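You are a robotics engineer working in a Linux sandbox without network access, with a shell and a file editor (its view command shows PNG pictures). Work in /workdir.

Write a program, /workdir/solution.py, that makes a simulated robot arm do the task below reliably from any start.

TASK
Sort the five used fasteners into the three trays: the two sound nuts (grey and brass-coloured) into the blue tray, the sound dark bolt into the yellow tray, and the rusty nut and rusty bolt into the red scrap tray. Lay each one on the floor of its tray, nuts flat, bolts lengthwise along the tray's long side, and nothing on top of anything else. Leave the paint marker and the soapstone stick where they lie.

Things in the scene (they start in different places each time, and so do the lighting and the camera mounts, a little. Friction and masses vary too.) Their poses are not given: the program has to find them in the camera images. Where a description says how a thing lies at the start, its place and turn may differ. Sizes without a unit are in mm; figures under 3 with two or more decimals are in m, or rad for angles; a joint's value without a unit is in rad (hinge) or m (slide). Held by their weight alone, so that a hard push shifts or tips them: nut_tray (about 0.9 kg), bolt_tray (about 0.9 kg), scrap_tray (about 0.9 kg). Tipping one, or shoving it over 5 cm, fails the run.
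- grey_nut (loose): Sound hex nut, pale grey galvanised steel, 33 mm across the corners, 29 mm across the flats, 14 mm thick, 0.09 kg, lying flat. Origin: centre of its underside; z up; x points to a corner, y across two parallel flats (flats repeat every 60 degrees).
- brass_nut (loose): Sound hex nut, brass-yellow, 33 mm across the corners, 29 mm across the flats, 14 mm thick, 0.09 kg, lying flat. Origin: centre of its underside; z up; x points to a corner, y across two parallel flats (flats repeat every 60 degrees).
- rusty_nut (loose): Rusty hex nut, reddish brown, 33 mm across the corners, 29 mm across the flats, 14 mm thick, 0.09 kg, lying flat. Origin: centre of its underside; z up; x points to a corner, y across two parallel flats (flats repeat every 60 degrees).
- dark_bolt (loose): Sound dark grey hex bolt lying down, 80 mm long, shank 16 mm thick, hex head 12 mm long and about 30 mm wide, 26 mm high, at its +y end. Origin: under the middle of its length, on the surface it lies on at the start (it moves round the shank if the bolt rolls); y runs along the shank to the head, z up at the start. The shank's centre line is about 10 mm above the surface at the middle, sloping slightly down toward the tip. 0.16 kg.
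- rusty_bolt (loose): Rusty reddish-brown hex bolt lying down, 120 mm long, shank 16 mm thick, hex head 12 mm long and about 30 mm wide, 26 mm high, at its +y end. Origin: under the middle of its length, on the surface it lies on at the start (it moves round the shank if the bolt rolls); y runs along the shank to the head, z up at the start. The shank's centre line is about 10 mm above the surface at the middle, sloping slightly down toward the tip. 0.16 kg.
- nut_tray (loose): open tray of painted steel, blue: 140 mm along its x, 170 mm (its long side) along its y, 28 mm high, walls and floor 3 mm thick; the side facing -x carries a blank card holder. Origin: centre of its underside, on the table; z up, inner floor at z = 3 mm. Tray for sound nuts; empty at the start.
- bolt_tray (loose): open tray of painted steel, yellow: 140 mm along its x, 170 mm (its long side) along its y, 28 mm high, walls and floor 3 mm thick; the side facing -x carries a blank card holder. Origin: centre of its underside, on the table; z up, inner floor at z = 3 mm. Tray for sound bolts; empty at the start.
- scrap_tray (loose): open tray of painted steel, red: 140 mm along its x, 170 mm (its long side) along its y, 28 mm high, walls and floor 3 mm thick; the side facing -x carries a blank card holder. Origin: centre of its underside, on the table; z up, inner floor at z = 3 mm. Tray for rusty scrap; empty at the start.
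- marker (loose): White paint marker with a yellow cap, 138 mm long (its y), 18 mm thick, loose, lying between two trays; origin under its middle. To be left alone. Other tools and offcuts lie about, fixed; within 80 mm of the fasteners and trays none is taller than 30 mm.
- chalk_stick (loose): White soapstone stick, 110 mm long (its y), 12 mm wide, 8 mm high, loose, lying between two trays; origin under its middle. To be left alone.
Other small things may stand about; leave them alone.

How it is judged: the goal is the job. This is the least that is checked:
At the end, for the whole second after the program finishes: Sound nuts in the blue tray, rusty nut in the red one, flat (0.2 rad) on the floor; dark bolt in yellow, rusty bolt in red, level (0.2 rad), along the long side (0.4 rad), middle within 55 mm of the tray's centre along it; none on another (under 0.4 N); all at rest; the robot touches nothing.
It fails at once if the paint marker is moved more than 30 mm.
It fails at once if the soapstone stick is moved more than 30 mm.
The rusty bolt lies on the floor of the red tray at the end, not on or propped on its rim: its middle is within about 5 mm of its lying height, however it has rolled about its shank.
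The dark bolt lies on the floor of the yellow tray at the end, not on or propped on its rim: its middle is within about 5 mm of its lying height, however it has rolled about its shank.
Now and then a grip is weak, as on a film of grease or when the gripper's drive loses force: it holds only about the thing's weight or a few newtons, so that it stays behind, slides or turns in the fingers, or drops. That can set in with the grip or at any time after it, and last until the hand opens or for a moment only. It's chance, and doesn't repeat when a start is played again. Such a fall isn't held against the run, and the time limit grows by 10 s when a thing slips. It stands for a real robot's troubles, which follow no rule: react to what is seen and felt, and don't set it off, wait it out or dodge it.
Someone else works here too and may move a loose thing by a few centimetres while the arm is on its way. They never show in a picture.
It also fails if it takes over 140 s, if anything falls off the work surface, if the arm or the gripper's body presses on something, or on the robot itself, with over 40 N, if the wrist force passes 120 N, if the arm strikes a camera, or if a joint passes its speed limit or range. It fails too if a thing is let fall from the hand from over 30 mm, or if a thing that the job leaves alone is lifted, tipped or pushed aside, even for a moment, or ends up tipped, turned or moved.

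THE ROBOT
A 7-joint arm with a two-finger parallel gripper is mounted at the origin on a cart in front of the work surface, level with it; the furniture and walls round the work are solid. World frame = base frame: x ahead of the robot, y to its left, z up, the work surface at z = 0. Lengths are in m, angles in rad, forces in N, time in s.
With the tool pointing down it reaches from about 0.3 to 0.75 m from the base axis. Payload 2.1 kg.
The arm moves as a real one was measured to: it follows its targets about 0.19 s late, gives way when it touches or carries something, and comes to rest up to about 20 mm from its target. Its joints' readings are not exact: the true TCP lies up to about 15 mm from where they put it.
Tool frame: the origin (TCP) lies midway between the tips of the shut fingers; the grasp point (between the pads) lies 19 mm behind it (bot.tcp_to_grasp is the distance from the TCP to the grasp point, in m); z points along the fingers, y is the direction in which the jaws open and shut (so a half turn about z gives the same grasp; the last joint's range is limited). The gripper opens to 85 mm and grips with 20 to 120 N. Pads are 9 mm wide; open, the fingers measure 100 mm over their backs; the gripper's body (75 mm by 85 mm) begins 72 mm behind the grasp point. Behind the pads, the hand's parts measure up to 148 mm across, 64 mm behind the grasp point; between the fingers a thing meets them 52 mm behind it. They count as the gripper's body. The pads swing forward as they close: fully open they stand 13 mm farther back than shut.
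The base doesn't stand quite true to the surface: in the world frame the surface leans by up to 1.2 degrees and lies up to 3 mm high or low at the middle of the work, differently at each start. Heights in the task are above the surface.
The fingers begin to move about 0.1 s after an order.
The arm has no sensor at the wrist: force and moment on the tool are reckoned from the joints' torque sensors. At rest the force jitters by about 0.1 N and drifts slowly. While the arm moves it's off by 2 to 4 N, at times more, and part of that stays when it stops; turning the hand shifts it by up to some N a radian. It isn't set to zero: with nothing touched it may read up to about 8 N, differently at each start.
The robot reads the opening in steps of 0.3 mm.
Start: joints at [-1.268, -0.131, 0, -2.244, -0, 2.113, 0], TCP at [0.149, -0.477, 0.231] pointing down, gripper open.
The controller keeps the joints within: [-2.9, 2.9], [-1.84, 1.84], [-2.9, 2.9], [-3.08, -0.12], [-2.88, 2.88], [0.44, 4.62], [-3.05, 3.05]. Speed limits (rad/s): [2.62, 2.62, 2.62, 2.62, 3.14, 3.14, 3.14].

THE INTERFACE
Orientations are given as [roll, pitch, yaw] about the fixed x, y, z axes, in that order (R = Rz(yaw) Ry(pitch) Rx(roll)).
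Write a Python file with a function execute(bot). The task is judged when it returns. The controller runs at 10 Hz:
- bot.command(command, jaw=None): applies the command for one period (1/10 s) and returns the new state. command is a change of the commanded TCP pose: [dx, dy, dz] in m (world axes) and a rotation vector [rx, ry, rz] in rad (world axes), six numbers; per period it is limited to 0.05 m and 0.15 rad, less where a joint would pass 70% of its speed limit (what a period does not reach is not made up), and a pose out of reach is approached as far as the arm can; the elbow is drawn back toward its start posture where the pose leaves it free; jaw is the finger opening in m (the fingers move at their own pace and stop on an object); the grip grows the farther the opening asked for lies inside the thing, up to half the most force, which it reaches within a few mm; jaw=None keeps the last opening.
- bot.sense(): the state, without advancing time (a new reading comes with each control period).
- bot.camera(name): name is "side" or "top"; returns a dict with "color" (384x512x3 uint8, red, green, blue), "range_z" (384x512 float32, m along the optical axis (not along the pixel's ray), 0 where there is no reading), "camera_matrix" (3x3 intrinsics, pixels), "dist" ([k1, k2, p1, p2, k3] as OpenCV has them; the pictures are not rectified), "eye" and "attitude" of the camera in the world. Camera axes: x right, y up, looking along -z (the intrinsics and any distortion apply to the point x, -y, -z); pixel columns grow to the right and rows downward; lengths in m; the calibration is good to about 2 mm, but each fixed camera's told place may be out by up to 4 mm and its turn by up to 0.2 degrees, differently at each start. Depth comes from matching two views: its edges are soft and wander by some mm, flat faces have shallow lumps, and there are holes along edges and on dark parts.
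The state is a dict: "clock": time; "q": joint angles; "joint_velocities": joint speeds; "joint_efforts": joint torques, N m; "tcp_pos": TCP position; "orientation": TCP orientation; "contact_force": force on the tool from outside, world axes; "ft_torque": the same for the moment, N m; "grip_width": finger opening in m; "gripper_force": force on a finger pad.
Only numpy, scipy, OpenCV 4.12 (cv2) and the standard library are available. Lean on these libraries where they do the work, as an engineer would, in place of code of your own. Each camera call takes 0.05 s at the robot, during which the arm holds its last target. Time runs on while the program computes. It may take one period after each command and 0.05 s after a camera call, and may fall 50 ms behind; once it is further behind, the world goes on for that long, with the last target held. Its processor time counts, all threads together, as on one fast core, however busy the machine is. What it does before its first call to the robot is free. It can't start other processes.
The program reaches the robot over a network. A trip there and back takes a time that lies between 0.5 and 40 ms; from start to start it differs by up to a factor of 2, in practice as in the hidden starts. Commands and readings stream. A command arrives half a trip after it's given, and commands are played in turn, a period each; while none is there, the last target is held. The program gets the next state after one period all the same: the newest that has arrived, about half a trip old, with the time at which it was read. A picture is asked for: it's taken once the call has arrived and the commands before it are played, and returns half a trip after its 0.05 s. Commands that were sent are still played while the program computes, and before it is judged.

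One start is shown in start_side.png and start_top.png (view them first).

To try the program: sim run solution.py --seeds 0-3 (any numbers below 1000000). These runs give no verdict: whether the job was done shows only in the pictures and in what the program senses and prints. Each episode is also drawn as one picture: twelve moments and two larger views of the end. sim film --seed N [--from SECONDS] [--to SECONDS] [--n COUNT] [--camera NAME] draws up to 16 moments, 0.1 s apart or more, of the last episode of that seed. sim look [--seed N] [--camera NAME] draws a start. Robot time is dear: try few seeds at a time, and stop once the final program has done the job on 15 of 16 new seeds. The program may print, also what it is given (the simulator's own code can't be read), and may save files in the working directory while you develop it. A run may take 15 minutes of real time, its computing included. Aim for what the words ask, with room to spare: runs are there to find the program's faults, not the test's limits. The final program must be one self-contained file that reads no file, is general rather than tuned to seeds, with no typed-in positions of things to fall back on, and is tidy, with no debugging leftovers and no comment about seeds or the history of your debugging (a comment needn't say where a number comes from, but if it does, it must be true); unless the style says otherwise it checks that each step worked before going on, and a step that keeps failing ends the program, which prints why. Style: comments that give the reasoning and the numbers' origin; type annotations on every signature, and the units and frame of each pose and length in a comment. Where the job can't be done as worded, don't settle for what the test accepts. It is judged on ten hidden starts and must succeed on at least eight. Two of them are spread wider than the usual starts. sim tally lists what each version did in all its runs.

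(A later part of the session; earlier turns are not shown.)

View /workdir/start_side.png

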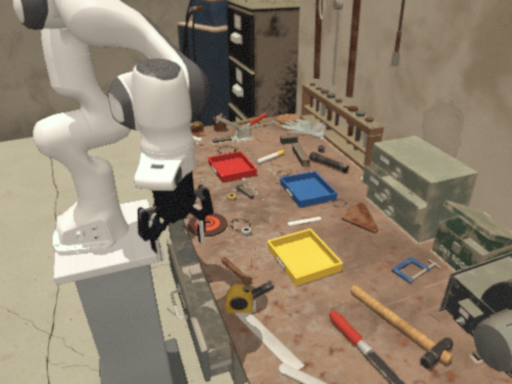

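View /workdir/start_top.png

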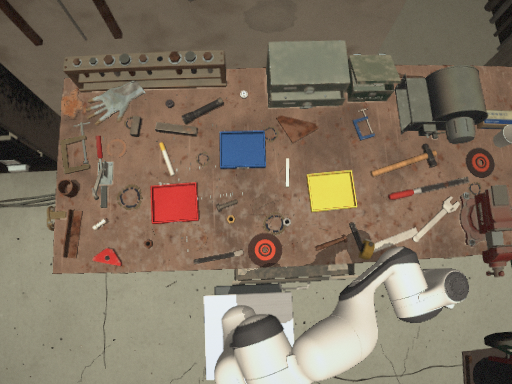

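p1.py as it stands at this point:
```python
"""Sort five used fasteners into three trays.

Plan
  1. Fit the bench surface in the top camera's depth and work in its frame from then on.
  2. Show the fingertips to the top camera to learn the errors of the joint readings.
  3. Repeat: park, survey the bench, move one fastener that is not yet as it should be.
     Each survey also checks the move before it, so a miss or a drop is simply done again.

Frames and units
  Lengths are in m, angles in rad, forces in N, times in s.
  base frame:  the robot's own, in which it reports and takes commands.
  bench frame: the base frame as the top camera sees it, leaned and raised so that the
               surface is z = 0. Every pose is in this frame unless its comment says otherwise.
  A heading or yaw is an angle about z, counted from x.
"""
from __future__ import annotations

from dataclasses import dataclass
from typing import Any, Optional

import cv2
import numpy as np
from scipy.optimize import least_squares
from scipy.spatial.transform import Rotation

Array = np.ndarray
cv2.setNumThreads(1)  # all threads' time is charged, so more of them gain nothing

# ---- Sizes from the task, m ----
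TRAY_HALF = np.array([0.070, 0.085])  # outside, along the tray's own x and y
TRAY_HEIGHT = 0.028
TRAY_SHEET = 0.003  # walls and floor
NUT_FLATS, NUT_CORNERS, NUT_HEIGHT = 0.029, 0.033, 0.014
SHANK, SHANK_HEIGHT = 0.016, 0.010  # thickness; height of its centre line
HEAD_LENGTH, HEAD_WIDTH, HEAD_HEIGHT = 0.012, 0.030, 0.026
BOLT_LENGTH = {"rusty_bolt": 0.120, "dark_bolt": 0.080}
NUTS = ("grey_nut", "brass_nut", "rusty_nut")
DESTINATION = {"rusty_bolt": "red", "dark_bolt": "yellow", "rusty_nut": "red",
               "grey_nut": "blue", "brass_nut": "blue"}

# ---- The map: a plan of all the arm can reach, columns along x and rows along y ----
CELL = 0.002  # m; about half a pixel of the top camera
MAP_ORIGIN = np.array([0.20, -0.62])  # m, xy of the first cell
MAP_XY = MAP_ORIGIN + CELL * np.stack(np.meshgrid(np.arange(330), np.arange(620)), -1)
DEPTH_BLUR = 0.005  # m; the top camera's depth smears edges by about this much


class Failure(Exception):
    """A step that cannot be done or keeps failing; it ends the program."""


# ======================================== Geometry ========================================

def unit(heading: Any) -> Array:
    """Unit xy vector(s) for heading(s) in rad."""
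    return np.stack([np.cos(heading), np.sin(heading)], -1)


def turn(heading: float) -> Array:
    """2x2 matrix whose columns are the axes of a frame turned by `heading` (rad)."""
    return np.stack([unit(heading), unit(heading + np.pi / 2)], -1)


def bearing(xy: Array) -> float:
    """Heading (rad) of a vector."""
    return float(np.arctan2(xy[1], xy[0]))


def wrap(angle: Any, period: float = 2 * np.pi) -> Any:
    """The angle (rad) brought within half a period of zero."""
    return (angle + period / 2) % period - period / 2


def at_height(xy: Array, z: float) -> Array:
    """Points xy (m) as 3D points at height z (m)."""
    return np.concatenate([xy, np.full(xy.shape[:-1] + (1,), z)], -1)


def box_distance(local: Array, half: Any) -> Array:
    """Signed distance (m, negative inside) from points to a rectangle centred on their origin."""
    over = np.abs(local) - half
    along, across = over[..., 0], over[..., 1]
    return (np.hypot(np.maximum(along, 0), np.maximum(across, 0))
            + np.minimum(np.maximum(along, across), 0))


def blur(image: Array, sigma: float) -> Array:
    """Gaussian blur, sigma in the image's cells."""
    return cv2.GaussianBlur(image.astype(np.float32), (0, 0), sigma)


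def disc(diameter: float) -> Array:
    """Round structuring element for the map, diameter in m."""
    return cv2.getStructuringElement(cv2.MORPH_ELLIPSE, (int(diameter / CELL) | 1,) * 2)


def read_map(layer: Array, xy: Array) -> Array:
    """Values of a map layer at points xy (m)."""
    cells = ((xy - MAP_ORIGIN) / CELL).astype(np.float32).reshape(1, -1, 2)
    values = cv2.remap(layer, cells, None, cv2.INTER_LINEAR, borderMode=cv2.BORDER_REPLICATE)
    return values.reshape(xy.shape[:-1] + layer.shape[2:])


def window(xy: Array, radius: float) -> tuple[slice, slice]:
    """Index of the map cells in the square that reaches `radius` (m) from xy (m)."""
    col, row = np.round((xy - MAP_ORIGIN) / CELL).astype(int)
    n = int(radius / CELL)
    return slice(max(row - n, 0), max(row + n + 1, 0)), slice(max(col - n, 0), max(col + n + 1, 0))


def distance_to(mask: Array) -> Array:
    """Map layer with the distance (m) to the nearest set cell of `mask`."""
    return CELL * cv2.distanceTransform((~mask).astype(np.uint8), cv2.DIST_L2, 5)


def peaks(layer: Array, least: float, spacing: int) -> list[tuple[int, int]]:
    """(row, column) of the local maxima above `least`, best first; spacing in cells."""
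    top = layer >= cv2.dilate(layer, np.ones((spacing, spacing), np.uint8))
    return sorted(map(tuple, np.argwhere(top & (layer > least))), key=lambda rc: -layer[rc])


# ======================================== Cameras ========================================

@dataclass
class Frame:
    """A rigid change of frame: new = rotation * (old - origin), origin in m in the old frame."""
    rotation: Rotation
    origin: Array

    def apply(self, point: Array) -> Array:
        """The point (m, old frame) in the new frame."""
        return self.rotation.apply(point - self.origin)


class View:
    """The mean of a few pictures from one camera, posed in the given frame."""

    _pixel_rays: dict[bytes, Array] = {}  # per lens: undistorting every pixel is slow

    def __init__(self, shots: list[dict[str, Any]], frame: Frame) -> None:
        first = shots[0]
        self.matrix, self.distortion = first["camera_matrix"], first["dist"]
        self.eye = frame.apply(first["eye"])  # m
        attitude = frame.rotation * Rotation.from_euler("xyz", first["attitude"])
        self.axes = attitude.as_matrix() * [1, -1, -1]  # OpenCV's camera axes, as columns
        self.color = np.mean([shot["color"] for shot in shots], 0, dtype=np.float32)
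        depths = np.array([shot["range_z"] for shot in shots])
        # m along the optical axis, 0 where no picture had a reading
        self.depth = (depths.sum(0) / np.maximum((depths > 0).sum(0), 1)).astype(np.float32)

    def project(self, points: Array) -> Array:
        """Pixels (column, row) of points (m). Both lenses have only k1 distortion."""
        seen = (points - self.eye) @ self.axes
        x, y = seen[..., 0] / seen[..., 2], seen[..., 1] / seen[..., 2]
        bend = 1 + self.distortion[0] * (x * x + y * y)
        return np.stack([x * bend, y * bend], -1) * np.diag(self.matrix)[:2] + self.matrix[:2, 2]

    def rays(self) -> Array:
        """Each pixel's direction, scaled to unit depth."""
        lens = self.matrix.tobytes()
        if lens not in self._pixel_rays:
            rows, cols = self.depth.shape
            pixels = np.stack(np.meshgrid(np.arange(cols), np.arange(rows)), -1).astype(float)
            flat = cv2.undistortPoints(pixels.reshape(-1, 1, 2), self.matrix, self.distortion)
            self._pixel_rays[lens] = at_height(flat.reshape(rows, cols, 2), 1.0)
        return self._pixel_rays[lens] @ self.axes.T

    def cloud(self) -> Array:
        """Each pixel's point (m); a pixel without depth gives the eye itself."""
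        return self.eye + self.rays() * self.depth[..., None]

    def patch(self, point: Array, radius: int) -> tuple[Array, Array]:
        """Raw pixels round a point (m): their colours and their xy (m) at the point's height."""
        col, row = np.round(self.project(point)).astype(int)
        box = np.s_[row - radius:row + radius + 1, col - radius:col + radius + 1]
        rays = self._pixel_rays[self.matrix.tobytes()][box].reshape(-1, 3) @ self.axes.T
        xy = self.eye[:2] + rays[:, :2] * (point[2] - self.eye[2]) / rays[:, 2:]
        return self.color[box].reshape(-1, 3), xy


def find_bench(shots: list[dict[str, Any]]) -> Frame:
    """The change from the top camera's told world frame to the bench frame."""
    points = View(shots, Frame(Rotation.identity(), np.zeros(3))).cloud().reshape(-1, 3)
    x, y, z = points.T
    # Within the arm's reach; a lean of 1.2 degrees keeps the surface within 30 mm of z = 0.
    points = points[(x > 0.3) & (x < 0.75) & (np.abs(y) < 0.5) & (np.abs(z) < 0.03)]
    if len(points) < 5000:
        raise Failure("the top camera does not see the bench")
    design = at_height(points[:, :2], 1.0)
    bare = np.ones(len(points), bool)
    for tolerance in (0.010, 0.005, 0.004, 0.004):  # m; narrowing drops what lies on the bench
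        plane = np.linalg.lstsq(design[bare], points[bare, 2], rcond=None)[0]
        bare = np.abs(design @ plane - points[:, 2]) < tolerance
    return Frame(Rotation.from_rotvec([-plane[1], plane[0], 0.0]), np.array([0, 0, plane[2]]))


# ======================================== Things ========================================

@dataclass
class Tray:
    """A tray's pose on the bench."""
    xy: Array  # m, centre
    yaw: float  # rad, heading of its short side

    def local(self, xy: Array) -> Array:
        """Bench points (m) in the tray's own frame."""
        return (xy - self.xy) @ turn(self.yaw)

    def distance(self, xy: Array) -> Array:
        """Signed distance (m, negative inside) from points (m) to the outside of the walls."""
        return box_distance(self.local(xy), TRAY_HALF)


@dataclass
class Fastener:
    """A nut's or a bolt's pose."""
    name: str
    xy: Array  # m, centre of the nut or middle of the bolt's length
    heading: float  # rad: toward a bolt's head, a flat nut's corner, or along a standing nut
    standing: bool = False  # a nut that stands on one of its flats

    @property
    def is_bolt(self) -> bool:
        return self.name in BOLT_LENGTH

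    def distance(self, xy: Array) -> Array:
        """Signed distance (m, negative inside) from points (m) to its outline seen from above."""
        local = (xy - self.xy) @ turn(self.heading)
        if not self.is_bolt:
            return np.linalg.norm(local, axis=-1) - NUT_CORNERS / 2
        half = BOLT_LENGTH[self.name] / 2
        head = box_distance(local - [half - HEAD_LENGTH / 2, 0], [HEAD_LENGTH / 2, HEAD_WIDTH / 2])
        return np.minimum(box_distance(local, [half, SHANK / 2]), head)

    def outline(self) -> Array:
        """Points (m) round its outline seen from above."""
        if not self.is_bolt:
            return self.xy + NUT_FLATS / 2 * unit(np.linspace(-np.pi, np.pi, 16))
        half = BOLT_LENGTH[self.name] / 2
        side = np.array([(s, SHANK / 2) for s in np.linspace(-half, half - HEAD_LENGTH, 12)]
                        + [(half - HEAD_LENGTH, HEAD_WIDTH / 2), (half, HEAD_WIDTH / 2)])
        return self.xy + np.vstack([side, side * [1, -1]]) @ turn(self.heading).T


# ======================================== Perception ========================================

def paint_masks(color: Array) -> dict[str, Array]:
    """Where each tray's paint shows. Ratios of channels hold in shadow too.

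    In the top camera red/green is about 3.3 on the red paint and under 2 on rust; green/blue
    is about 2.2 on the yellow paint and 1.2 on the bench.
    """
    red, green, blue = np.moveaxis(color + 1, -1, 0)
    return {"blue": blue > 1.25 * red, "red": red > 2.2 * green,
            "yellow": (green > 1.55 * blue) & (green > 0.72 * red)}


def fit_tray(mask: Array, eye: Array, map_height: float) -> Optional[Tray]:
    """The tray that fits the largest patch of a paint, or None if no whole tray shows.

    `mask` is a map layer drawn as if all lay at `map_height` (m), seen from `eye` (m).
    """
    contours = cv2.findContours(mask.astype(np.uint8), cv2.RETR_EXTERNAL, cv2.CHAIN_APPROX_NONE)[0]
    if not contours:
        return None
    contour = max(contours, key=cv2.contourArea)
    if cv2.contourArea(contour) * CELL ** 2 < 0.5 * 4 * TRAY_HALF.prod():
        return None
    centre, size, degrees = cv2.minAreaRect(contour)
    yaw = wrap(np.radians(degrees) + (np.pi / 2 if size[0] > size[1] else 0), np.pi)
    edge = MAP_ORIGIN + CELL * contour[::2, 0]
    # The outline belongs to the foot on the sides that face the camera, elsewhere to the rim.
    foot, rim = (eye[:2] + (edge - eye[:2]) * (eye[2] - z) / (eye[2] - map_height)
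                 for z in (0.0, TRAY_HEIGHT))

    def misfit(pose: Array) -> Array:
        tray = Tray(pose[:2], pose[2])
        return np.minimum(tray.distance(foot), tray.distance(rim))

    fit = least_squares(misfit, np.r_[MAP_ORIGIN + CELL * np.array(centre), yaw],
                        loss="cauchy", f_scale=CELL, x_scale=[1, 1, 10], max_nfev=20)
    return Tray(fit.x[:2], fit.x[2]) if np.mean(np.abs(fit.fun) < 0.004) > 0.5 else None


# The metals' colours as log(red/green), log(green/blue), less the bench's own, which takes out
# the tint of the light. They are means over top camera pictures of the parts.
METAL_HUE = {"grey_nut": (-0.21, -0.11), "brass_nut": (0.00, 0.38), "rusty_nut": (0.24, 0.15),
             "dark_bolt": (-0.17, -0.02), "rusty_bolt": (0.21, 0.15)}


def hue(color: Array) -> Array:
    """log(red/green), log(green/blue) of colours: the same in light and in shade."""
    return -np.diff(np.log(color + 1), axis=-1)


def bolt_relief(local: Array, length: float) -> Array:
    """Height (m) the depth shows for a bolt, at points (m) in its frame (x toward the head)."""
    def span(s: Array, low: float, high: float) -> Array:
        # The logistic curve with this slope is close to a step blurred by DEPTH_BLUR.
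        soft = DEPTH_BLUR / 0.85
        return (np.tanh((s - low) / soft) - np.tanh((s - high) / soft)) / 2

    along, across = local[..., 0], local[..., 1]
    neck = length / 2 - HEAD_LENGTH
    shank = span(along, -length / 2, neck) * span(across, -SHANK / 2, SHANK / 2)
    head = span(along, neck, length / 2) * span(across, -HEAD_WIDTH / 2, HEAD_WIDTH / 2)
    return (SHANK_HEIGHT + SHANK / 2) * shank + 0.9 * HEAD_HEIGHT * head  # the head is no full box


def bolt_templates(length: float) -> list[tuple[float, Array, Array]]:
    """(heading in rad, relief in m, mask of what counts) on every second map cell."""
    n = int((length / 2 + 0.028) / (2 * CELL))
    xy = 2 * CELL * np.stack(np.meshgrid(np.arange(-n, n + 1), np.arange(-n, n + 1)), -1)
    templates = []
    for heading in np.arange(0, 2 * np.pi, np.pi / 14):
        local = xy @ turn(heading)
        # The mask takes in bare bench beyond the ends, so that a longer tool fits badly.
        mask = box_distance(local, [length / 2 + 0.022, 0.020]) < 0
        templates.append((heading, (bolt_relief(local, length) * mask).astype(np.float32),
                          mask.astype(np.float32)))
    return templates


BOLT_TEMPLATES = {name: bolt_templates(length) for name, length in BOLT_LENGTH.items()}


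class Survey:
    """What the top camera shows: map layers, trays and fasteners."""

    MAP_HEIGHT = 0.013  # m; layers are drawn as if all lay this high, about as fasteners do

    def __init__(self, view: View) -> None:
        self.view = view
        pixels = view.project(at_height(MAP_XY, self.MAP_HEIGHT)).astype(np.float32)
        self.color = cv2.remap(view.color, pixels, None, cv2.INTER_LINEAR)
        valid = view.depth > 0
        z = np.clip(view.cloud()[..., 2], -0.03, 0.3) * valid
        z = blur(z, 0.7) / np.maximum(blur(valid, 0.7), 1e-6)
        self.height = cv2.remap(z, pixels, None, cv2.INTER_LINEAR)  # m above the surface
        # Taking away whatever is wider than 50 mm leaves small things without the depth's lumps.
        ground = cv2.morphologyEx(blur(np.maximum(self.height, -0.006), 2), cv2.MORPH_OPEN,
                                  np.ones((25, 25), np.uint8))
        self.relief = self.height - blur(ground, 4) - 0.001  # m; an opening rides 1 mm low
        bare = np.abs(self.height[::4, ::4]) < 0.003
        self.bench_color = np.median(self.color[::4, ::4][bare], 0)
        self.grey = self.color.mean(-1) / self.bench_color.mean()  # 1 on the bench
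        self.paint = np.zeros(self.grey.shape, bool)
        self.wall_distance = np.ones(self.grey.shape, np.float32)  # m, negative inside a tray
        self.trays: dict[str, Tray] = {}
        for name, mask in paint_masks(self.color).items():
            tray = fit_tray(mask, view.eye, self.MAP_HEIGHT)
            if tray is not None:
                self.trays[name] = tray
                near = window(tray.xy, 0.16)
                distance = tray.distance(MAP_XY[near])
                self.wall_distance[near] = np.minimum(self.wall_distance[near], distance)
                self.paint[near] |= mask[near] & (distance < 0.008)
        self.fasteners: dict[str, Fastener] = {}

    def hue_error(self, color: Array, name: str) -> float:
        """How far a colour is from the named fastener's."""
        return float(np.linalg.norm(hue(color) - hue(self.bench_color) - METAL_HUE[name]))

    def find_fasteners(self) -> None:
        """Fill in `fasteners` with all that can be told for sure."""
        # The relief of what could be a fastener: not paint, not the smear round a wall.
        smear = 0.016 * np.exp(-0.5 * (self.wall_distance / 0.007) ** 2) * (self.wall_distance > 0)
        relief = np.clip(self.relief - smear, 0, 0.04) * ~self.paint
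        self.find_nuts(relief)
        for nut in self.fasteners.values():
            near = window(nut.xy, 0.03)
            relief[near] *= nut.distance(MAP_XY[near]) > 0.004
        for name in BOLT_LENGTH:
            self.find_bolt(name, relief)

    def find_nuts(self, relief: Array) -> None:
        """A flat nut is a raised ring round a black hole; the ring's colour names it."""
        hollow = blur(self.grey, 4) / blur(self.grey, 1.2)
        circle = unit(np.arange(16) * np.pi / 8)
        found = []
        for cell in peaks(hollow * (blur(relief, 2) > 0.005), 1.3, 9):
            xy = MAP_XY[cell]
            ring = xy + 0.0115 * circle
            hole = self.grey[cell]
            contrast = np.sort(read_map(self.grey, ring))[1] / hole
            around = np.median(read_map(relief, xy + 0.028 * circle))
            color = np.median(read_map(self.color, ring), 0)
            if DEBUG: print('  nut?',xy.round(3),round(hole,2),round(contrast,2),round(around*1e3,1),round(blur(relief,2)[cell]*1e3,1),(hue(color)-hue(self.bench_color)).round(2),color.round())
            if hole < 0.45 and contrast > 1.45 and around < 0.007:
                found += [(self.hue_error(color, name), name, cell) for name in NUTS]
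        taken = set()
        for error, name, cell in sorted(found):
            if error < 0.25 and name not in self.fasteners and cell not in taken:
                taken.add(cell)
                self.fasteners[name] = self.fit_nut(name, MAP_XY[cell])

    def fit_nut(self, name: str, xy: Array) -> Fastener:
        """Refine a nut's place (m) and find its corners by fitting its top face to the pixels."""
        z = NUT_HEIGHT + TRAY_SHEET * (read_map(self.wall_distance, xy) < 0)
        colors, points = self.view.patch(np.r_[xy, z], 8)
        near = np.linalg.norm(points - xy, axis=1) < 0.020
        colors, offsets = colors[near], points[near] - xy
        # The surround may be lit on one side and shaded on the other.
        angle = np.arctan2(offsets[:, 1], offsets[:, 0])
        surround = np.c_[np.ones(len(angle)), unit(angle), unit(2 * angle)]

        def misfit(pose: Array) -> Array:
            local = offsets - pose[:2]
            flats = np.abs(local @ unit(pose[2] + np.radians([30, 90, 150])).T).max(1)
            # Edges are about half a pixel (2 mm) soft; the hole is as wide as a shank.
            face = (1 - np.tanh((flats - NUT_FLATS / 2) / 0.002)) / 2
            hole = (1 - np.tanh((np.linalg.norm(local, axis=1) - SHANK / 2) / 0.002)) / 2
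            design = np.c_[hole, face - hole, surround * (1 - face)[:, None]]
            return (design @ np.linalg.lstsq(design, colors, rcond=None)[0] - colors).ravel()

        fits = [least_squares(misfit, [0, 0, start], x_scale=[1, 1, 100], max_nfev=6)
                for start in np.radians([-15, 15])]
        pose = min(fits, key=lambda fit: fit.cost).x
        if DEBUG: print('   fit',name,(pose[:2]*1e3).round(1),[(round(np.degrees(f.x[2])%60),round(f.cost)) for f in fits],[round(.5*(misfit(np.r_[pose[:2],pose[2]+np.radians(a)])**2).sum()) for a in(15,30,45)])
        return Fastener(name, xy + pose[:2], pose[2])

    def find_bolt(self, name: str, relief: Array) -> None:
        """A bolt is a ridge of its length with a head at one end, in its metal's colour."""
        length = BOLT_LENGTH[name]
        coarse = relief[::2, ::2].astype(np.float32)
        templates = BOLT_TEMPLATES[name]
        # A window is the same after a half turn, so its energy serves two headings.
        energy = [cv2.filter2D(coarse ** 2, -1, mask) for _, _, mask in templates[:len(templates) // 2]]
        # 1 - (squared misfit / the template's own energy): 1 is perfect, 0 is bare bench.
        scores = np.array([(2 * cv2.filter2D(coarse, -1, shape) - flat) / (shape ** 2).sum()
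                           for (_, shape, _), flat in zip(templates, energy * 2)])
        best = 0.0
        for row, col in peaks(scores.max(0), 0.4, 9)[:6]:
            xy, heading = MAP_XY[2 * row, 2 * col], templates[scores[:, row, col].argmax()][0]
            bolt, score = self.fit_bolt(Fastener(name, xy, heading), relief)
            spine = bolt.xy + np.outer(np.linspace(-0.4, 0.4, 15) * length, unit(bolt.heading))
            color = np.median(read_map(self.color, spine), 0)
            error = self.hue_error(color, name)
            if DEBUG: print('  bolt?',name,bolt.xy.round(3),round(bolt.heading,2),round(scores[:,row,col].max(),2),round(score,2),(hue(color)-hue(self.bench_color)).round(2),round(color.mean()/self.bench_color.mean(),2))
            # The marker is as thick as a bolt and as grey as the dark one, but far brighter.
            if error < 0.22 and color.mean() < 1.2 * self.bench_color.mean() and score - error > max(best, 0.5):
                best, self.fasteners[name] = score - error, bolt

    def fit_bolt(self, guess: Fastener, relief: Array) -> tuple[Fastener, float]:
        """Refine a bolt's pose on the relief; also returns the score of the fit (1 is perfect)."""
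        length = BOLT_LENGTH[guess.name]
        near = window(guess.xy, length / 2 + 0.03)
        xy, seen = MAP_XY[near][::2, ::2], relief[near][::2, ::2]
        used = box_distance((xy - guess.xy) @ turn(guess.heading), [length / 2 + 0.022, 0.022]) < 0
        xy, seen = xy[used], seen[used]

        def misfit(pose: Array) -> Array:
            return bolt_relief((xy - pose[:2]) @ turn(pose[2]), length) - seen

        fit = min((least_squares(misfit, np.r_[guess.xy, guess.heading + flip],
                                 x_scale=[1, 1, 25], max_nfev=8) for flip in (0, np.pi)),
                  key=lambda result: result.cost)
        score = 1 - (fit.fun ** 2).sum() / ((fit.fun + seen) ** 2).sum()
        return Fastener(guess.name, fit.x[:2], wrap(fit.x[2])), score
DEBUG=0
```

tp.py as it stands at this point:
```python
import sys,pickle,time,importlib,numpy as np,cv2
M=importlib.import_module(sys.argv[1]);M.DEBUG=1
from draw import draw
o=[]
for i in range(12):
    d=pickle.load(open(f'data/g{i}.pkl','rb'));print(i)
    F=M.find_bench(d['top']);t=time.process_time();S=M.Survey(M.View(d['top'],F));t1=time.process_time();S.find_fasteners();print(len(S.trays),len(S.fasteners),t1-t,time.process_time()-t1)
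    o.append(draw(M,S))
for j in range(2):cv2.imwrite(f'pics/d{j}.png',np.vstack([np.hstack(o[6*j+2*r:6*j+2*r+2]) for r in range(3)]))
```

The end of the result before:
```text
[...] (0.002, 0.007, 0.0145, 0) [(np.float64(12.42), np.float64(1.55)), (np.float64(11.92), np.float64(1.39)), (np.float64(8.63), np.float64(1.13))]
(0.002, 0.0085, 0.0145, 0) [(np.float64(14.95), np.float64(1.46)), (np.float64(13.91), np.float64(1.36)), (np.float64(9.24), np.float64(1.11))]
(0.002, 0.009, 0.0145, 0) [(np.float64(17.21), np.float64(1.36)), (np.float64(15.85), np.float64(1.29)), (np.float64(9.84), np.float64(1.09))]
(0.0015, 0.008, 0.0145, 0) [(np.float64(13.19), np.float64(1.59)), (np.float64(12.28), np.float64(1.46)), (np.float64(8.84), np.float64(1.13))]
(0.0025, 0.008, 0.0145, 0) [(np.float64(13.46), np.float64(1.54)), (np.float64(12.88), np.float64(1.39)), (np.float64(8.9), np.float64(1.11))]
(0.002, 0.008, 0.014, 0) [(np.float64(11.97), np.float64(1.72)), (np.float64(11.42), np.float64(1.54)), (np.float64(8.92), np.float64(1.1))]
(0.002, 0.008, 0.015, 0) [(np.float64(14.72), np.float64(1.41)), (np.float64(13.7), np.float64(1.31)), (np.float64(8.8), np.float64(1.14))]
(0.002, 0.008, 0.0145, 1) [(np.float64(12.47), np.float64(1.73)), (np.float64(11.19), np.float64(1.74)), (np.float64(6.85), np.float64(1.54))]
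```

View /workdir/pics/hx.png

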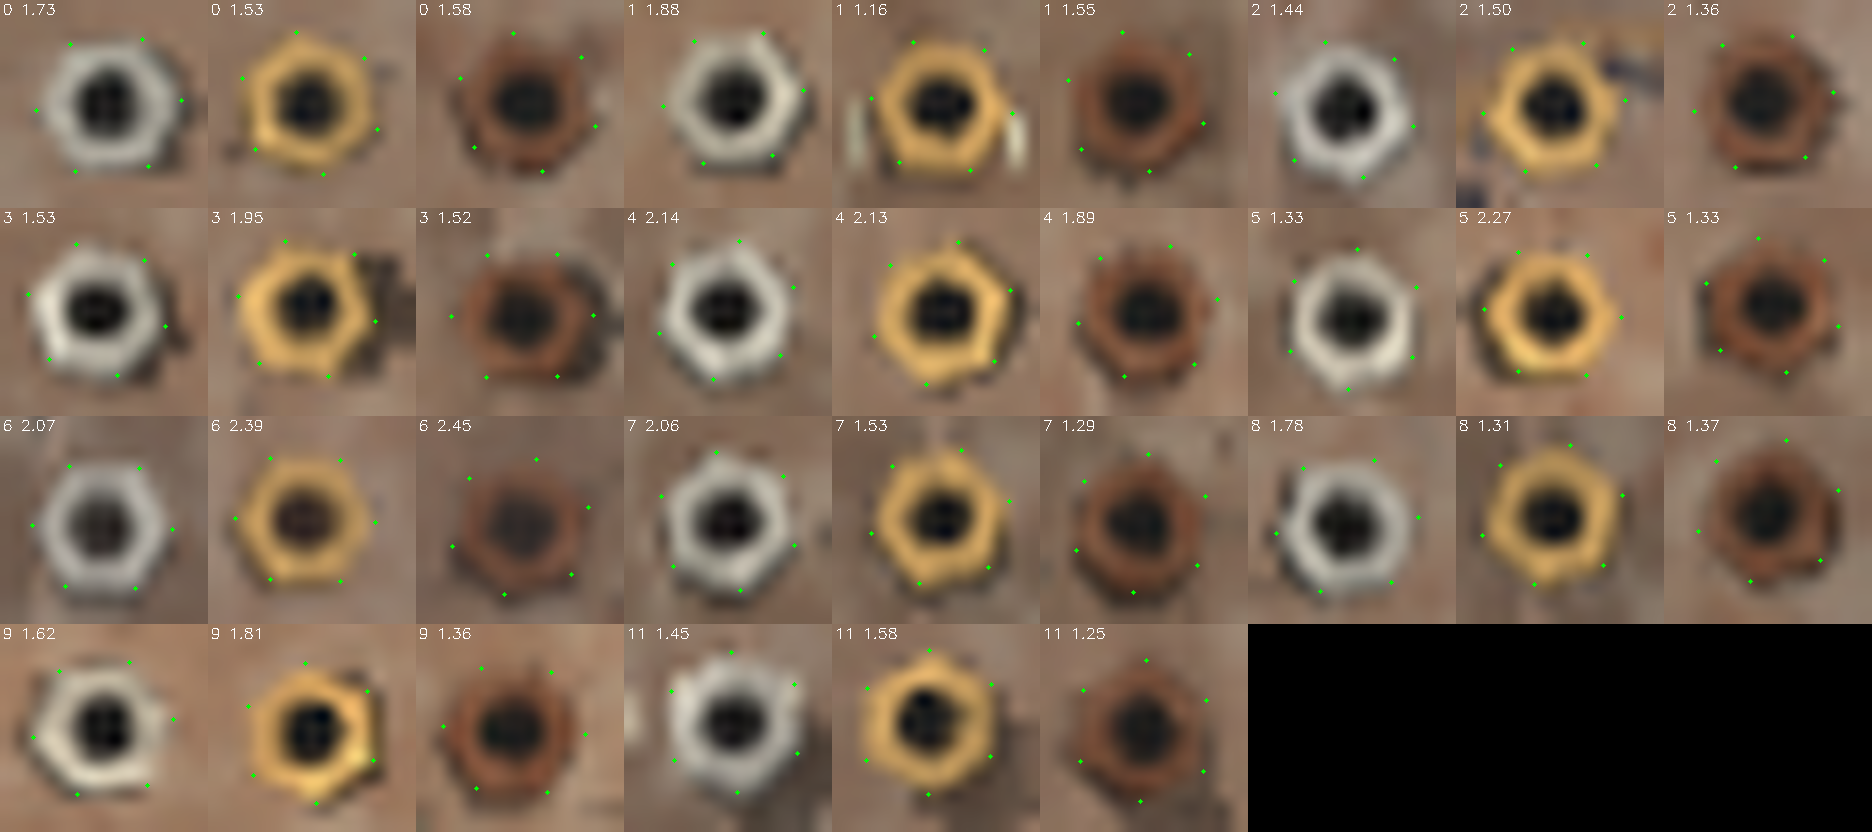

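```bash
cd /workdir; python3 - <<'E'
s=open('p1.py').read()
a=s.index("# The metals' colours");b=s.index("def hue(")
s=s[:a]+'''# How the metals look to the top camera, relative to the bench, which takes out the light's tint
# and strength: log(red/green), log(green/blue), brightness. Means over pictures of the parts.
METALS = {"grey_nut": (-0.17, -0.10, 1.40), "brass_nut": (0.02, 0.27, 1.25),
          "rusty_nut": (0.14, 0.08, 0.75), "dark_bolt": (-0.115, -0.04, 0.88),
          "rusty_bolt": (0.115, 0.075, 0.76)}


'''+s[b:]
s=s[:s.index("    def hue_error(")]+'''    def color_error(self, color: Array, name: str) -> float:
        """How far a colour is from the named fastener's; under 0.1 for the part itself."""
        *tint, brightness = METALS[name]
        tint_error = np.linalg.norm(hue(color) - hue(self.bench_color) - tint)
        excess = np.log(color.mean() / self.bench_color.mean() / brightness)
        # Shade can make a part darker, but nothing makes it as bright as the white marker.
        return float(tint_error + max(-0.2 * excess, 0.4 * excess))

    def find_fasteners(self, clutter: Optional[Array]) -> None:
        """Fill in `fasteners`. `clutter` masks what is known to be something else, if anything is."""
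        # The relief of what could be a fastener: not paint, not the smear round a wall.
        smear = 0.016 * np.exp(-0.5 * (self.wall_distance / 0.007) ** 2) * (self.wall_distance > 0)
        relief = np.clip(self.relief - smear, 0, 0.04) * ~self.paint
        if clutter is not None:
            relief = relief * ~clutter
        self.find_flat_nuts(relief)
        self.erase_found(relief)
        for name in BOLT_LENGTH:
            self.find_bolt(name, relief)
            self.erase_found(relief)
        if clutter is not None:
            self.find_standing_nuts(relief)

    def erase_found(self, layer: Array) -> None:
        """Clear a map layer over the fasteners found so far, and over their smear."""
        for fastener in self.fasteners.values():
            near = window(fastener.xy, 0.08)
            layer[near] *= fastener.distance(MAP_XY[near]) > 0.007

    def find_flat_nuts(self, relief: Array) -> None:
        """A flat nut is a raised ring round a black hole; the ring's colour names it."""
        hollow = blur(self.grey, 4) / blur(self.grey, 1.2)
        circle = unit(np.arange(16) * np.pi / 8)
        found = []
        for cell in peaks(hollow * (blur(relief, 2) > 0.005) * IN_REACH, 1.25, 9):
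            ring = MAP_XY[cell] + 0.0115 * circle  # halfway between the hole and the flats
            contrast = np.sort(read_map(self.grey, ring))[1] / self.grey[cell]
            around = np.median(read_map(relief, MAP_XY[cell] + 0.028 * circle))
            color = np.median(read_map(self.color, ring), 0)
            if contrast > 1.4 and around < 0.007:
                for name in NUTS:
                    # A ring is brighter than its hole by about 2.9 times its own brightness.
                    faint = max(np.log(2.9 * METALS[name][2] / contrast), 0)
                    found.append((self.color_error(color, name) + 0.2 * faint, name, cell))
        taken = set()
        if DEBUG: print('  nuts',[(round(e,2),n,MAP_XY[c].round(2).tolist()) for e,n,c in sorted(found)[:5]])
        for error, name, cell in sorted(found):
            if error < 0.2 and name not in self.fasteners and cell not in taken:
                taken.add(cell)
                self.fasteners[name] = self.fit_nut(name, MAP_XY[cell])

    def fit_nut(self, name: str, xy: Array) -> Fastener:
        """Refine a nut's place (m) and find its corners by fitting its picture to the raw pixels."""
        top = np.r_[xy, NUT_HEIGHT + self.floor_height(xy)]
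        colors, points = self.view.patch(top, 8)
        near = np.linalg.norm(points - xy, axis=1) < 0.020
        colors, offsets = colors[near], points[near] - xy
        parallax = (self.view.eye[:2] - xy) * NUT_HEIGHT / self.view.eye[2]  # m, top to foot
        # The surround may be lit on one side and shaded on the other.
        angle = np.arctan2(offsets[:, 1], offsets[:, 0])
        surround = np.c_[np.ones(len(angle)), unit(angle), unit(2 * angle)]

        def inside(distance: Array) -> Array:
            return (1 - np.tanh(distance / 0.002)) / 2  # edges are about half a pixel soft

        def misfit(pose: Array) -> Array:
            local = offsets - pose[:2]
            normals = unit(pose[2] + np.radians([30, 90, 150])).T
            face = inside(np.abs(local @ normals).max(1) - NUT_FLATS / 2)
            whole = np.maximum(inside(np.abs((local - parallax) @ normals).max(1) - NUT_FLATS / 2), face)
            hole = inside(np.linalg.norm(local, axis=1) - 0.0075)  # its radius in the pictures
            design = np.c_[hole, face - hole, whole - face, surround * (1 - whole)[:, None]]
            return (design @ np.linalg.lstsq(design, colors, rcond=None)[0] - colors).ravel()

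        start = min((np.array([0, 0, corner]) for corner in np.radians(np.arange(0, 60, 6))),
                    key=lambda pose: np.linalg.norm(misfit(pose)))
        pose = least_squares(misfit, start, x_scale=[0.001, 0.001, 0.1], max_nfev=8).x
        return Fastener(name, xy + pose[:2], pose[2])

    def find_standing_nuts(self, relief: Array) -> None:
        """A dropped nut may stand on a flat and hide its hole: look for a new lump of its colour."""
        missing = [name for name in NUTS if name not in self.fasteners]
        if not missing:
            return
        found = []
        for cell in peaks(blur(relief, 2) * IN_REACH, 0.009, 15):
            near = window(MAP_XY[cell], 0.026)
            lump = relief[near] > 0.55 * relief[near].max()
            xy = MAP_XY[near][lump]
            spread, axes = np.linalg.eigh(np.cov(xy.T))
            if np.sqrt(spread[1]) < 0.012:  # a 33 mm bar spreads 9.5 mm; a bolt far more
                color = np.median(self.color[near][lump], 0)
                found += [(self.color_error(color, name), name, cell,
                           Fastener(name, xy.mean(0), bearing(axes[:, 1]), standing=True))
                          for name in missing]
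        taken = set()
        for error, name, cell, nut in sorted(found, key=lambda entry: entry[0]):
            if error < 0.25 and name not in self.fasteners and cell not in taken:
                taken.add(cell)
                self.fasteners[name] = nut

    def find_bolt(self, name: str, relief: Array) -> None:
        """A bolt is a ridge of its length with a head at one end, in its metal's colour."""
        length = BOLT_LENGTH[name]
        coarse = relief[::2, ::2].astype(np.float32)
        templates = BOLT_TEMPLATES[name]
        # A mask is the same after a half turn, so the energy under it serves two headings.
        energy = [cv2.filter2D(coarse ** 2, -1, mask) for _, _, mask in templates[:len(templates) // 2]]
        # 1 - (squared misfit / the template's own energy): 1 is perfect, 0 is bare bench.
        scores = np.array([(2 * cv2.filter2D(coarse, -1, shape) - flat) / (shape ** 2).sum()
                           for (_, shape, _), flat in zip(templates, energy * 2)])

        def color_error(bolt: Fastener) -> float:
            spine = bolt.xy + np.outer(np.linspace(-0.4, 0.4, 15) * length, unit(bolt.heading))
            return self.color_error(np.median(read_map(self.color, spine), 0), name)

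        guesses = [Fastener(name, MAP_XY[2 * row, 2 * col], templates[scores[:, row, col].argmax()][0])
                   for row, col in peaks(scores.max(0) * IN_REACH[::2, ::2], 0.4, 9)[:20]]
        least = 0.45  # the parts themselves come to about 0.1 on the bench, 0.25 in a tray
        for guess in [guess for guess in guesses if color_error(guess) < 0.25][:4]:
            bolt, score = self.fit_bolt(guess, relief)
            error = 1 - score + color_error(bolt)
            if DEBUG: print('  bolt?',name,bolt.xy.round(3),round(bolt.heading,2),round(score,2),round(error,2))
            if error < least:
                least, self.fasteners[name] = error, bolt

'''+s[s.index("    def fit_bolt("):s.index("DEBUG=0")]+'''
    def floor_height(self, xy: Array) -> float:
        """Height (m) of what a thing at xy (m) lies on: the bench or a tray's floor."""
        return TRAY_SHEET * float(read_map(self.wall_distance, xy) < 0)

    def white_things(self) -> Array:
        """Map mask of the marker, the soapstone and their like; scribbles are too thin for it."""
        white = (self.color.min(-1) > 1.55 * self.bench_color.min()) & (self.wall_distance > 0)
        white &= self.grey > 1.5
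        return cv2.morphologyEx(white.astype(np.uint8), cv2.MORPH_OPEN, disc(0.007)) > 0

    def raised_things(self) -> Array:
        """Map mask of what stands up from the bench, but for trays and the fasteners found."""
        raised = (blur(self.relief, 1) > 0.007) | (blur(self.height, 2) > 0.009)
        raised &= self.wall_distance > 0.008
        self.erase_found(raised)
        return cv2.morphologyEx(raised.astype(np.uint8), cv2.MORPH_OPEN, disc(0.007)) > 0
DEBUG=0
'''
s=s.replace("DEPTH_BLUR =","REACH = 0.78  # m from the base axis; low down the tool gets a little past the task's 0.75\nIN_REACH = np.linalg.norm(MAP_XY, axis=-1) < REACH + 0.04\nDEPTH_BLUR =")
open('p1.py','w').write(s)
E
sed -i 's/S.find_fasteners()/S.find_fasteners(None)/' tp.py
cat > p2.py <<'E'


# ======================================== Calibration ========================================

# The arm's links as modified Denavit-Hartenberg rows (a in m, d in m, alpha in rad): the published
# Franka table. With TOOL_LENGTH (m, last joint to TCP) it gives the TCP that the robot reports.
LINKS = ((0, 0.333, 0), (0, 0, -np.pi / 2), (0, 0.316, np.pi / 2), (0.0825, 0, np.pi / 2),
         (-0.0825, 0.384, -np.pi / 2), (0, 0, np.pi / 2), (0.088, 0, np.pi / 2))
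TOOL_LENGTH = 0.29843


def forward_kinematics(joints: Array) -> Array:
    """The TCP's pose (4x4, m, base frame) for joint angles in rad."""
    pose = np.eye(4)
    for (a, d, alpha), angle in zip(LINKS, joints):
        ca, sa, c, s = np.cos(alpha), np.sin(alpha), np.cos(angle), np.sin(angle)
        pose = pose @ np.array([[c, -s, 0, a], [s * ca, c * ca, -sa, -sa * d],
                                [s * sa, c * sa, ca, ca * d], [0, 0, 0, 1]])
    pose[:3, 3] += TOOL_LENGTH * pose[:3, 2]
    return pose


class HandEye:
    """Where the hand really is in the bench frame, given the joints' readings.

    Unknown are 7 joint offsets (rad) and the top camera's error in turn (3, rad) and place
    (3, m). They are fitted to sightings of the pads and to touches of the surface.
    """

    # Standard deviations: 5 mrad a joint makes the task's 15 mm at the TCP a rare worst case;
    # the camera's are about 0.6 of the task's bounds, as for an even spread.
    PRIOR = np.r_[[0.005] * 7, [0.002] * 3, [0.0025] * 3]

    def __init__(self, bench: Frame, view: View, pad_depth: float) -> None:
        self.bench, self.view = bench, view
        self.pad_depth = pad_depth  # m from the TCP back to the middle of the pads
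        self.errors = np.zeros(13)
        self.sightings: list[tuple[Array, Array]] = []  # joints (rad), pixel of the pads
        self.touches: list[tuple[Array, float]] = []  # joints (rad), true height of the TCP (m)

    def pose(self, joints: Array, errors: Optional[Array] = None) -> tuple[Array, Rotation]:
        """The TCP's position (m) and orientation in the bench frame."""
        errors = self.errors if errors is None else errors
        tool = forward_kinematics(joints + errors[:7])
        skew = Rotation.from_rotvec(errors[7:10])
        position = self.view.eye + skew.apply(self.bench.apply(tool[:3, 3]) - self.view.eye)
        return position + errors[10:], skew * self.bench.rotation * Rotation.from_matrix(tool[:3, :3])

    def pad_pixel(self, joints: Array, errors: Optional[Array] = None) -> Array:
        """Where the top camera should see the middle of the shut pads."""
        position, orientation = self.pose(joints, errors)
        return self.view.project(position - orientation.apply([0, 0, self.pad_depth]))

    def refit(self) -> None:
        """Fit the errors to all that was seen and felt so far."""
        def misfit(scaled: Array) -> Array:
            errors = scaled * self.PRIOR
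            # A sighting is good to about a third of a pixel, a touch to about 1 mm.
            seen = [(self.pad_pixel(joints, errors) - pixel) / 0.33 for joints, pixel in self.sightings]
            felt = [(self.pose(joints, errors)[0][2] - z) / 0.001 for joints, z in self.touches]
            return np.r_[scaled, np.ravel(seen), felt]

        self.errors = self.PRIOR * least_squares(misfit, self.errors / self.PRIOR, max_nfev=3).x


def find_pads(view: View, expected: Array, paint: Array) -> Optional[Array]:
    """Pixel of the middle of the shut pads, pale grey against a tray's paint (an RGB colour)."""
    corner = np.round(expected).astype(int) - 12  # 12 pixels hold the pads and 15 mm of error
    patch = view.color[corner[1]:corner[1] + 25, corner[0]:corner[0] + 25]
    # Split each pixel into paint, lit or shaded, and grey. The black links have a grey near 30.
    grey = patch @ np.linalg.pinv(np.c_[paint, np.ones(3)])[1]
    full = 0.7 * np.sort(grey, axis=None)[-15]
    cover = np.clip((grey - 40) / max(full - 40, 20), 0, 1).astype(np.float32)
    cover = cv2.morphologyEx(cover, cv2.MORPH_CLOSE, np.ones((2, 2), np.uint8), anchor=(0, 0)) if 0 else cover
    count, labels, stats, centres = cv2.connectedComponentsWithStats((cover > 0.5).astype(np.uint8))
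    # The pads cover about 45 pixels.
    fitting = [i for i in range(1, count) if 25 <= stats[i, cv2.CC_STAT_AREA] <= 75]
    if not fitting:
        return None
    pads = min(fitting, key=lambda i: np.linalg.norm(centres[i] - 12))
    moments = cv2.moments(cover * cv2.dilate((labels == pads).astype(np.uint8), np.ones((3, 3), np.uint8)))
    if DEBUG: print('area',stats[pads,4],full)
    return corner + np.array([moments["m10"], moments["m01"]]) / moments["m00"]
E
cat p1.py p2.py > m.py; OMP_NUM_THREADS=1 python3 tp.py m; cat > tc.py <<'E'
import m as M,pickle,time
from m import *
M.DEBUG=1
for d,n in(('e2_13',4),('e2_15',4),('e2_14',2)):
    S=[pickle.load(open(f'data/{d}/s{i}.pkl','rb')) for i in range(n+1)]
    F=find_bench(S[0]['top']);v0=View(S[0]['top'],F);sv=Survey(v0);H=HandEye(F,v0,.0187);obs=[]
    for x in S[1:]:
        v=View(x['top'],F);q=(x['s']['q']+x['s0']['q'])/2;e=H.pad_pixel(q);t=sv.trays[x['tag'][4:]]
        p=find_pads(v,e,np.median(sv.color[window(t.xy,.04)],(0,1)));print(d,(p-e).round(2),(H.pad_pixel(x['s']['q'])-H.pad_pixel(x['s0']['q'])).round(2));obs.append((q,p))
    for use in([0,n-1],range(n)):
        H.errors*=0;H.sightings=[obs[i] for i in use];t=time.process_time();H.refit();print(time.process_time()-t,(H.errors/H.PRIOR).round(1),[(p-H.pad_pixel(q)).round(2).tolist() for q,p in obs])
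E
python3 tc.py
```

```text
0
  nuts [(np.float32(0.01), 'grey_nut', [0.31, 0.29]), (np.float32(0.02), 'brass_nut', [0.4, -0.22]), (0.02, 'rusty_nut', [0.49, -0.18]), (np.float32(0.35), 'rusty_nut', [0.52, 0.55]), (np.float32(0.37), 'rusty_nut', [0.41, 0.54])]
  bolt? rusty_bolt [0.418 0.131] 0.86 0.95 0.06
  bolt? rusty_bolt [ 0.319 -0.052] 3.13 0.57 0.77
  bolt? rusty_bolt [0.299 0.007] -1.5 0.57 0.55
  bolt? rusty_bolt [ 0.743 -0.243] -0.98 0.46 0.68
  bolt? dark_bolt [0.46  0.062] 0.86 0.96 0.04
  bolt? dark_bolt [0.288 0.096] 1.74 0.77 0.41
  bolt? dark_bolt [0.277 0.148] -1.37 0.78 0.38
  bolt? dark_bolt [0.294 0.058] 1.73 0.77 0.4
3 5 0.07737658600000008 0.39915247899999995
1
  nuts [(0.01, 'grey_nut', [0.45, 0.39]), (0.02, 'rusty_nut', [0.46, 0.14]), (0.02, 'brass_nut', [0.52, 0.03]), (np.float32(0.28), 'rusty_nut', [0.41, -0.08]), (np.float32(0.36), 'rusty_nut', [0.52, 0.56])]
  bolt? rusty_bolt [ 0.473 -0.087] 2.85 0.95 0.08
  bolt? rusty_bolt [ 0.764 -0.172] -2.51 0.51 0.53
  bolt? rusty_bolt [ 0.5   -0.095] 2.85 0.73 0.31
  bolt? rusty_bolt [ 0.756 -0.227] -1.37 0.46 0.57
  bolt? dark_bolt [ 0.404 -0.196] 1.74 0.96 0.06
  bolt? dark_bolt [ 0.349 -0.402] 0.3 0.8 0.4
  bolt? dark_bolt [0.288 0.067] 1.8 0.75 0.44
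  bolt? dark_bolt [0.274 0.149] 1.72 0.79 0.41
3 5 0.05979866900000008 0.37192329199999996
2
  nuts [(0.02, 'grey_nut', [0.44, 0.09]), (np.float32(0.02), 'brass_nut', [0.42, -0.1]), (np.float32(0.05), 'rusty_nut', [0.38, 0.32]), (np.float32(0.22), 'rusty_nut', [0.27, 0.45]), (np.float32(0.23), 'rusty_nut', [0.48, -0.55])]
  bolt? rusty_bolt [0.512 0.183] 1.82 0.9 0.11
  bolt? rusty_bolt [ 0.78  -0.236] -1.84 0.56 0.53
  bolt? rusty_bolt [0.296 0.004] -1.51 0.55 0.61
  bolt? rusty_bolt [0.474 0.528] 3.1 0.37 0.93
  bolt? dark_bolt [ 0.292 -0.347] -0.53 0.97 0.05
  bolt? dark_bolt [ 0.351 -0.409] 0.19 0.89 0.28
  bolt? dark_bolt [0.28  0.138] 1.73 0.75 0.44
  bolt? dark_bolt [0.292 0.051] -1.4 0.76 0.41
3 5 0.054829408000000024 0.3415049539999999
3
  nuts [(0.02, 'rusty_nut', [0.44, 0.11]), (0.02, 'grey_nut', [0.54, -0.11]), (np.float32(0.04), 'brass_nut', [0.31, 0.37]), (np.float32(0.39), 'rusty_nut', [0.53, 0.55]), (np.float32(0.4), 'grey_nut', [0.53, 0.55])]
  bolt? rusty_bolt [0.49  0.047] 0.56 0.94 0.07
  bolt? rusty_bolt [ 0.745 -0.23 ] -0.91 0.54 0.58
  bolt? rusty_bolt [ 0.784 -0.212] -1.81 0.49 0.6
  bolt? rusty_bolt [ 0.765 -0.175] -2.66 0.46 0.61
  bolt? dark_bolt [ 0.369 -0.273] -2.66 0.94 0.08
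  bolt? dark_bolt [0.283 0.139] 1.72 0.87 0.32
  bolt? dark_bolt [ 0.347 -0.408] 0.3 0.83 0.36
  bolt? dark_bolt [0.292 0.083] 1.7 0.76 0.43
3 5 0.054160788000000126 0.35373633299999985
4
  nuts [(0.02, 'grey_nut', [0.52, -0.05]), (0.03, 'brass_nut', [0.33, 0.34]), (0.04, 'rusty_nut', [0.52, -0.2]), (np.float32(0.21), 'rusty_nut', [0.47, -0.55]), (np.float32(0.26), 'rusty_nut', [0.36, -0.3])]
  bolt? rusty_bolt [ 0.339 -0.253] -0.99 0.96 0.06
  bolt? rusty_bolt [ 0.326 -0.233] -0.99 0.79 0.24
  bolt? rusty_bolt [ 0.285 -0.078] 2.03 0.52 0.7
  bolt? rusty_bolt [ 0.74  -0.243] -1.06 0.49 0.71
  bolt? dark_bolt [0.42  0.108] -1.53 0.94 0.07
  bolt? dark_bolt [0.276 0.144] -1.45 0.81 0.39
  bolt? dark_bolt [ 0.344 -0.408] 0.22 0.83 0.39
  bolt? dark_bolt [0.28  0.095] 1.67 0.72 0.48
3 5 0.06106081599999991 0.34055904700000017
5
  nuts [(0.02, 'grey_nut', [0.43, 0.07]), (0.02, 'brass_nut', [0.45, -0.4]), (0.05, 'rusty_nut', [0.54, -0.03]), (np.float32(0.19), 'rusty_nut', [0.48, -0.55]), (np.float32(0.29), 'rusty_nut', [0.57, -0.49])]
  bolt? rusty_bolt [0.397 0.192] 2.55 0.93 0.09
  bolt? rusty_bolt [0.316 0.201] -2.69 0.45 0.79
  bolt? rusty_bolt [ 0.762 -0.18 ] 0.42 0.46 0.63
  bolt? rusty_bolt [ 0.79  -0.209] 1.27 0.48 0.7
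  bolt? dark_bolt [0.537 0.113] 2.49 0.98 0.04
  bolt? dark_bolt [ 0.352 -0.407] 0.35 0.89 0.31
  bolt? dark_bolt [0.275 0.15 ] 1.75 0.88 0.31
  bolt? dark_bolt [0.289 0.065] 1.72 0.8 0.39
3 5 0.06645586399999992 0.38330380500000016
6
  nuts [(np.float32(0.08), 'grey_nut', [0.47, 0.1]), (np.float32(0.08), 'brass_nut', [0.43, -0.27]), (np.float32(0.1), 'rusty_nut', [0.45, -0.04]), (0.4, 'rusty_nut', [0.43, -0.27]), (np.float32(0.41), 'rusty_nut', [0.52, 0.55])]
  bolt? rusty_bolt [0.396 0.279] -1.08 0.95 0.07
  bolt? rusty_bolt [ 0.749 -0.245] -1.06 0.49 0.64
  bolt? rusty_bolt [ 0.767 -0.28 ] -1.09 0.44 0.71
  bolt? rusty_bolt [ 0.784 -0.241] -1.8 0.43 0.67
  bolt? dark_bolt [ 0.488 -0.12 ] 0.24 0.97 0.05
  bolt? dark_bolt [ 0.353 -0.41 ] 0.29 0.87 0.26
  bolt? dark_bolt [0.282 0.141] -1.37 0.79 0.35
  bolt? dark_bolt [0.295 0.058] 1.68 0.79 0.32
3 5 0.07204451 0.4029710390000001
7
  nuts [(0.02, 'grey_nut', [0.44, 0.03]), (0.03, 'brass_nut', [0.47, 0.11]), (0.03, 'rusty_nut', [0.49, -0.1]), (np.float32(0.2), 'rusty_nut', [0.27, 0.46]), (np.float32(0.22), 'rusty_nut', [0.32, 0.4])]
  bolt? rusty_bolt [0.316 0.351] 1.35 0.96 0.07
  bolt? rusty_bolt [ 0.763 -0.177] 0.43 0.51 0.56
  bolt? rusty_bolt [ 0.745 -0.237] -0.98 0.5 0.69
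  bolt? rusty_bolt [ 0.629 -0.513] 2.98 0.46 0.78
  bolt? dark_bolt [ 0.431 -0.247] -2.3 0.96 0.05
  bolt? dark_bolt [0.284 0.143] 1.78 0.78 0.41
  bolt? dark_bolt [ 0.357 -0.403] 0.24 0.81 0.36
  bolt? dark_bolt [0.295 0.082] 1.73 0.75 0.43
3 5 0.06483954799999969 0.41135666500000045
8
  nuts [(0.01, 'brass_nut', [0.46, 0.11]), (0.02, 'grey_nut', [0.44, -0.21]), (0.04, 'rusty_nut', [0.42, 0.16]), (np.float32(0.14), 'rusty_nut', [0.48, -0.55]), (np.float32(0.23), 'rusty_nut', [0.27, 0.46])]
  bolt? rusty_bolt [0.289 0.325] -1.2 0.97 0.05
  bolt? rusty_bolt [ 0.743 -0.239] -0.93 0.51 0.66
  bolt? rusty_bolt [ 0.789 -0.2  ] 1.15 0.44 0.74
  bolt? rusty_bolt [ 0.764 -0.178] 0.5 0.44 0.62
  bolt? dark_bolt [ 0.411 -0.158] 0.28 0.93 0.08
  bolt? dark_bolt [ 0.355 -0.403] 0.3 0.89 0.29
  bolt? dark_bolt [0.281 0.143] 1.7 0.84 0.35
  bolt? dark_bolt [0.298 0.06 ] 1.73 0.71 0.45
3 5 0.06723139999999983 0.4104241710000007
9
  nuts [(0.01, 'rusty_nut', [0.45, -0.16]), (0.02, 'grey_nut', [0.32, -0.3]), (0.02, 'brass_nut', [0.43, 0.41]), (np.float32(0.2), 'rusty_nut', [0.48, -0.55]), (np.float32(0.21), 'rusty_nut', [0.59, 0.05])]
  bolt? rusty_bolt [0.543 0.038] 0.38 0.98 0.04
  bolt? rusty_bolt [ 0.313 -0.051] -3.14 0.54 0.63
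  bolt? rusty_bolt [ 0.284 -0.077] -1.13 0.49 0.77
  bolt? rusty_bolt [ 0.279 -0.02 ] 1.23 0.51 0.67
  bolt? dark_bolt [0.375 0.231] -2.08 0.91 0.1
  bolt? dark_bolt [0.279 0.146] 1.64 0.84 0.36
  bolt? dark_bolt [0.29  0.054] 1.69 0.83 0.37
  bolt? dark_bolt [0.284 0.093] 1.75 0.69 0.51
3 5 0.06483759400000011 0.3995375069999998
10
  nuts [(np.float32(0.09), 'grey_nut', [0.35, 0.34]), (np.float32(0.09), 'brass_nut', [0.53, -0.07]), (np.float32(0.09), 'rusty_nut', [0.36, -0.25]), (np.float32(0.35), 'brass_nut', [0.31, -0.45]), (0.39, 'rusty_nut', [0.53, -0.07])]
  bolt? rusty_bolt [0.53  0.131] -0.44 0.96 0.08
  bolt? rusty_bolt [0.508 0.141] -0.44 0.8 0.23
  bolt? rusty_bolt [ 0.744 -0.24 ] -0.98 0.52 0.63
  bolt? rusty_bolt [ 0.784 -0.233] -1.95 0.49 0.63
  bolt? dark_bolt [0.49  0.024] -1.14 0.96 0.06
  bolt? dark_bolt [0.281 0.142] 1.68 0.8 0.32
  bolt? dark_bolt [0.291 0.071] 1.71 0.78 0.35
  bolt? dark_bolt [ 0.351 -0.407] 0.37 0.79 0.38
3 5 0.06289273000000062 0.3758630069999995
11
  nuts [(0.01, 'brass_nut', [0.34, 0.32]), (0.01, 'grey_nut', [0.5, 0.11]), (0.02, 'rusty_nut', [0.41, -0.35]), (np.float32(0.2), 'rusty_nut', [0.57, 0.06]), (np.float32(0.38), 'rusty_nut', [0.51, 0.56])]
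  bolt? rusty_bolt [0.519 0.058] 0.25 0.92 0.09
  bolt? rusty_bolt [ 0.779 -0.238] -1.96 0.57 0.56
  bolt? rusty_bolt [ 0.739 -0.239] -1.04 0.47 0.67
  bolt? dark_bolt [ 0.527 -0.119] -1.49 0.96 0.06
  bolt? dark_bolt [ 0.351 -0.408] 0.28 0.79 0.4
  bolt? dark_bolt [0.284 0.059] -1.45 0.77 0.41
  bolt? dark_bolt [0.273 0.147] -1.46 0.78 0.4
3 5 0.06503248599999978 0.37790329899999975
area 48 107.78879116294819
e2_13 [ 0.94 -0.59] [0.05 0.1 ]
area 48 95.7378179943602
e2_13 [ 0.15 -0.45] [-0.09 -0.01]
area 45 96.77680831104433
e2_13 [-2.   1.7] [0.27 0.06]
area 46 110.67278653898511
e2_13 [-0.33  3.  ] [-0.16 -0.3 ]
0.01830324399999994 [ 1.   0.1  1.3  0.3  1.   0.6  0.  -1.4  0.7  0.6 -0.6 -1.  -0.1] [[0.22, -0.32], [0.35, -0.72], [-1.25, 0.64], [0.02, 0.44]]
0.02368534000000011 [ 0.7  0.2  1.3  0.3  1.5  1.2 -0.  -1.   0.7  0.4 -0.6 -0.7 -0.2] [[0.35, -0.38], [0.42, -0.57], [-0.82, 0.62], [0.42, 0.52]]
area 49 141.43162020820307
e2_15 [-0.81 -1.59] [-0.04 -0.14]
area 47 124.38915958725303
e2_15 [-1.1 -1.5] [-0.22 -0.03]
area 41 75.41682833775927
e2_15 [-3.05  0.85] [ 0.31 -0.  ]
area 42 65.7150167291172
e2_15 [-2.13  1.64] [-0.21  0.06]
0.019636502 [ 1.1 -0.3  1.4  0.5  0.6  0.5 -0.  -0.3  0.3  0.5 -0.3 -0.1  0.2] [[0.08, -0.15], [0.64, -1.14], [-0.63, 0.53], [-0.05, 0.18]]
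0.03424791500000013 [ 0.7 -0.1  1.6  0.5  1.4  1.4 -0.  -0.1  0.2  0.3 -0.2 -0.  -0.1] [[-0.12, -0.05], [0.45, -0.69], [-0.39, 0.54], [0.11, 0.24]]
area 49 90.14291544201267
e2_14 [-2.02  0.25] [ 0.04 -0.2 ]
area 46 116.96865927774925
e2_14 [-2.12  0.37] [-0.61  0.  ]
0.015911084999999936 [ 0.4  0.1  0.4 -0.2  0.1 -0.1  0.   0.9  0.2  0.  -0.2  0.7  0. ] [[0.0, 0.14], [-0.11, -0.11]]
0.01797468599999985 [ 0.4  0.1  0.4 -0.2  0.1 -0.1  0.   0.9  0.2  0.  -0.2  0.7  0. ] [[0.0, 0.14], [-0.11, -0.11]]
```

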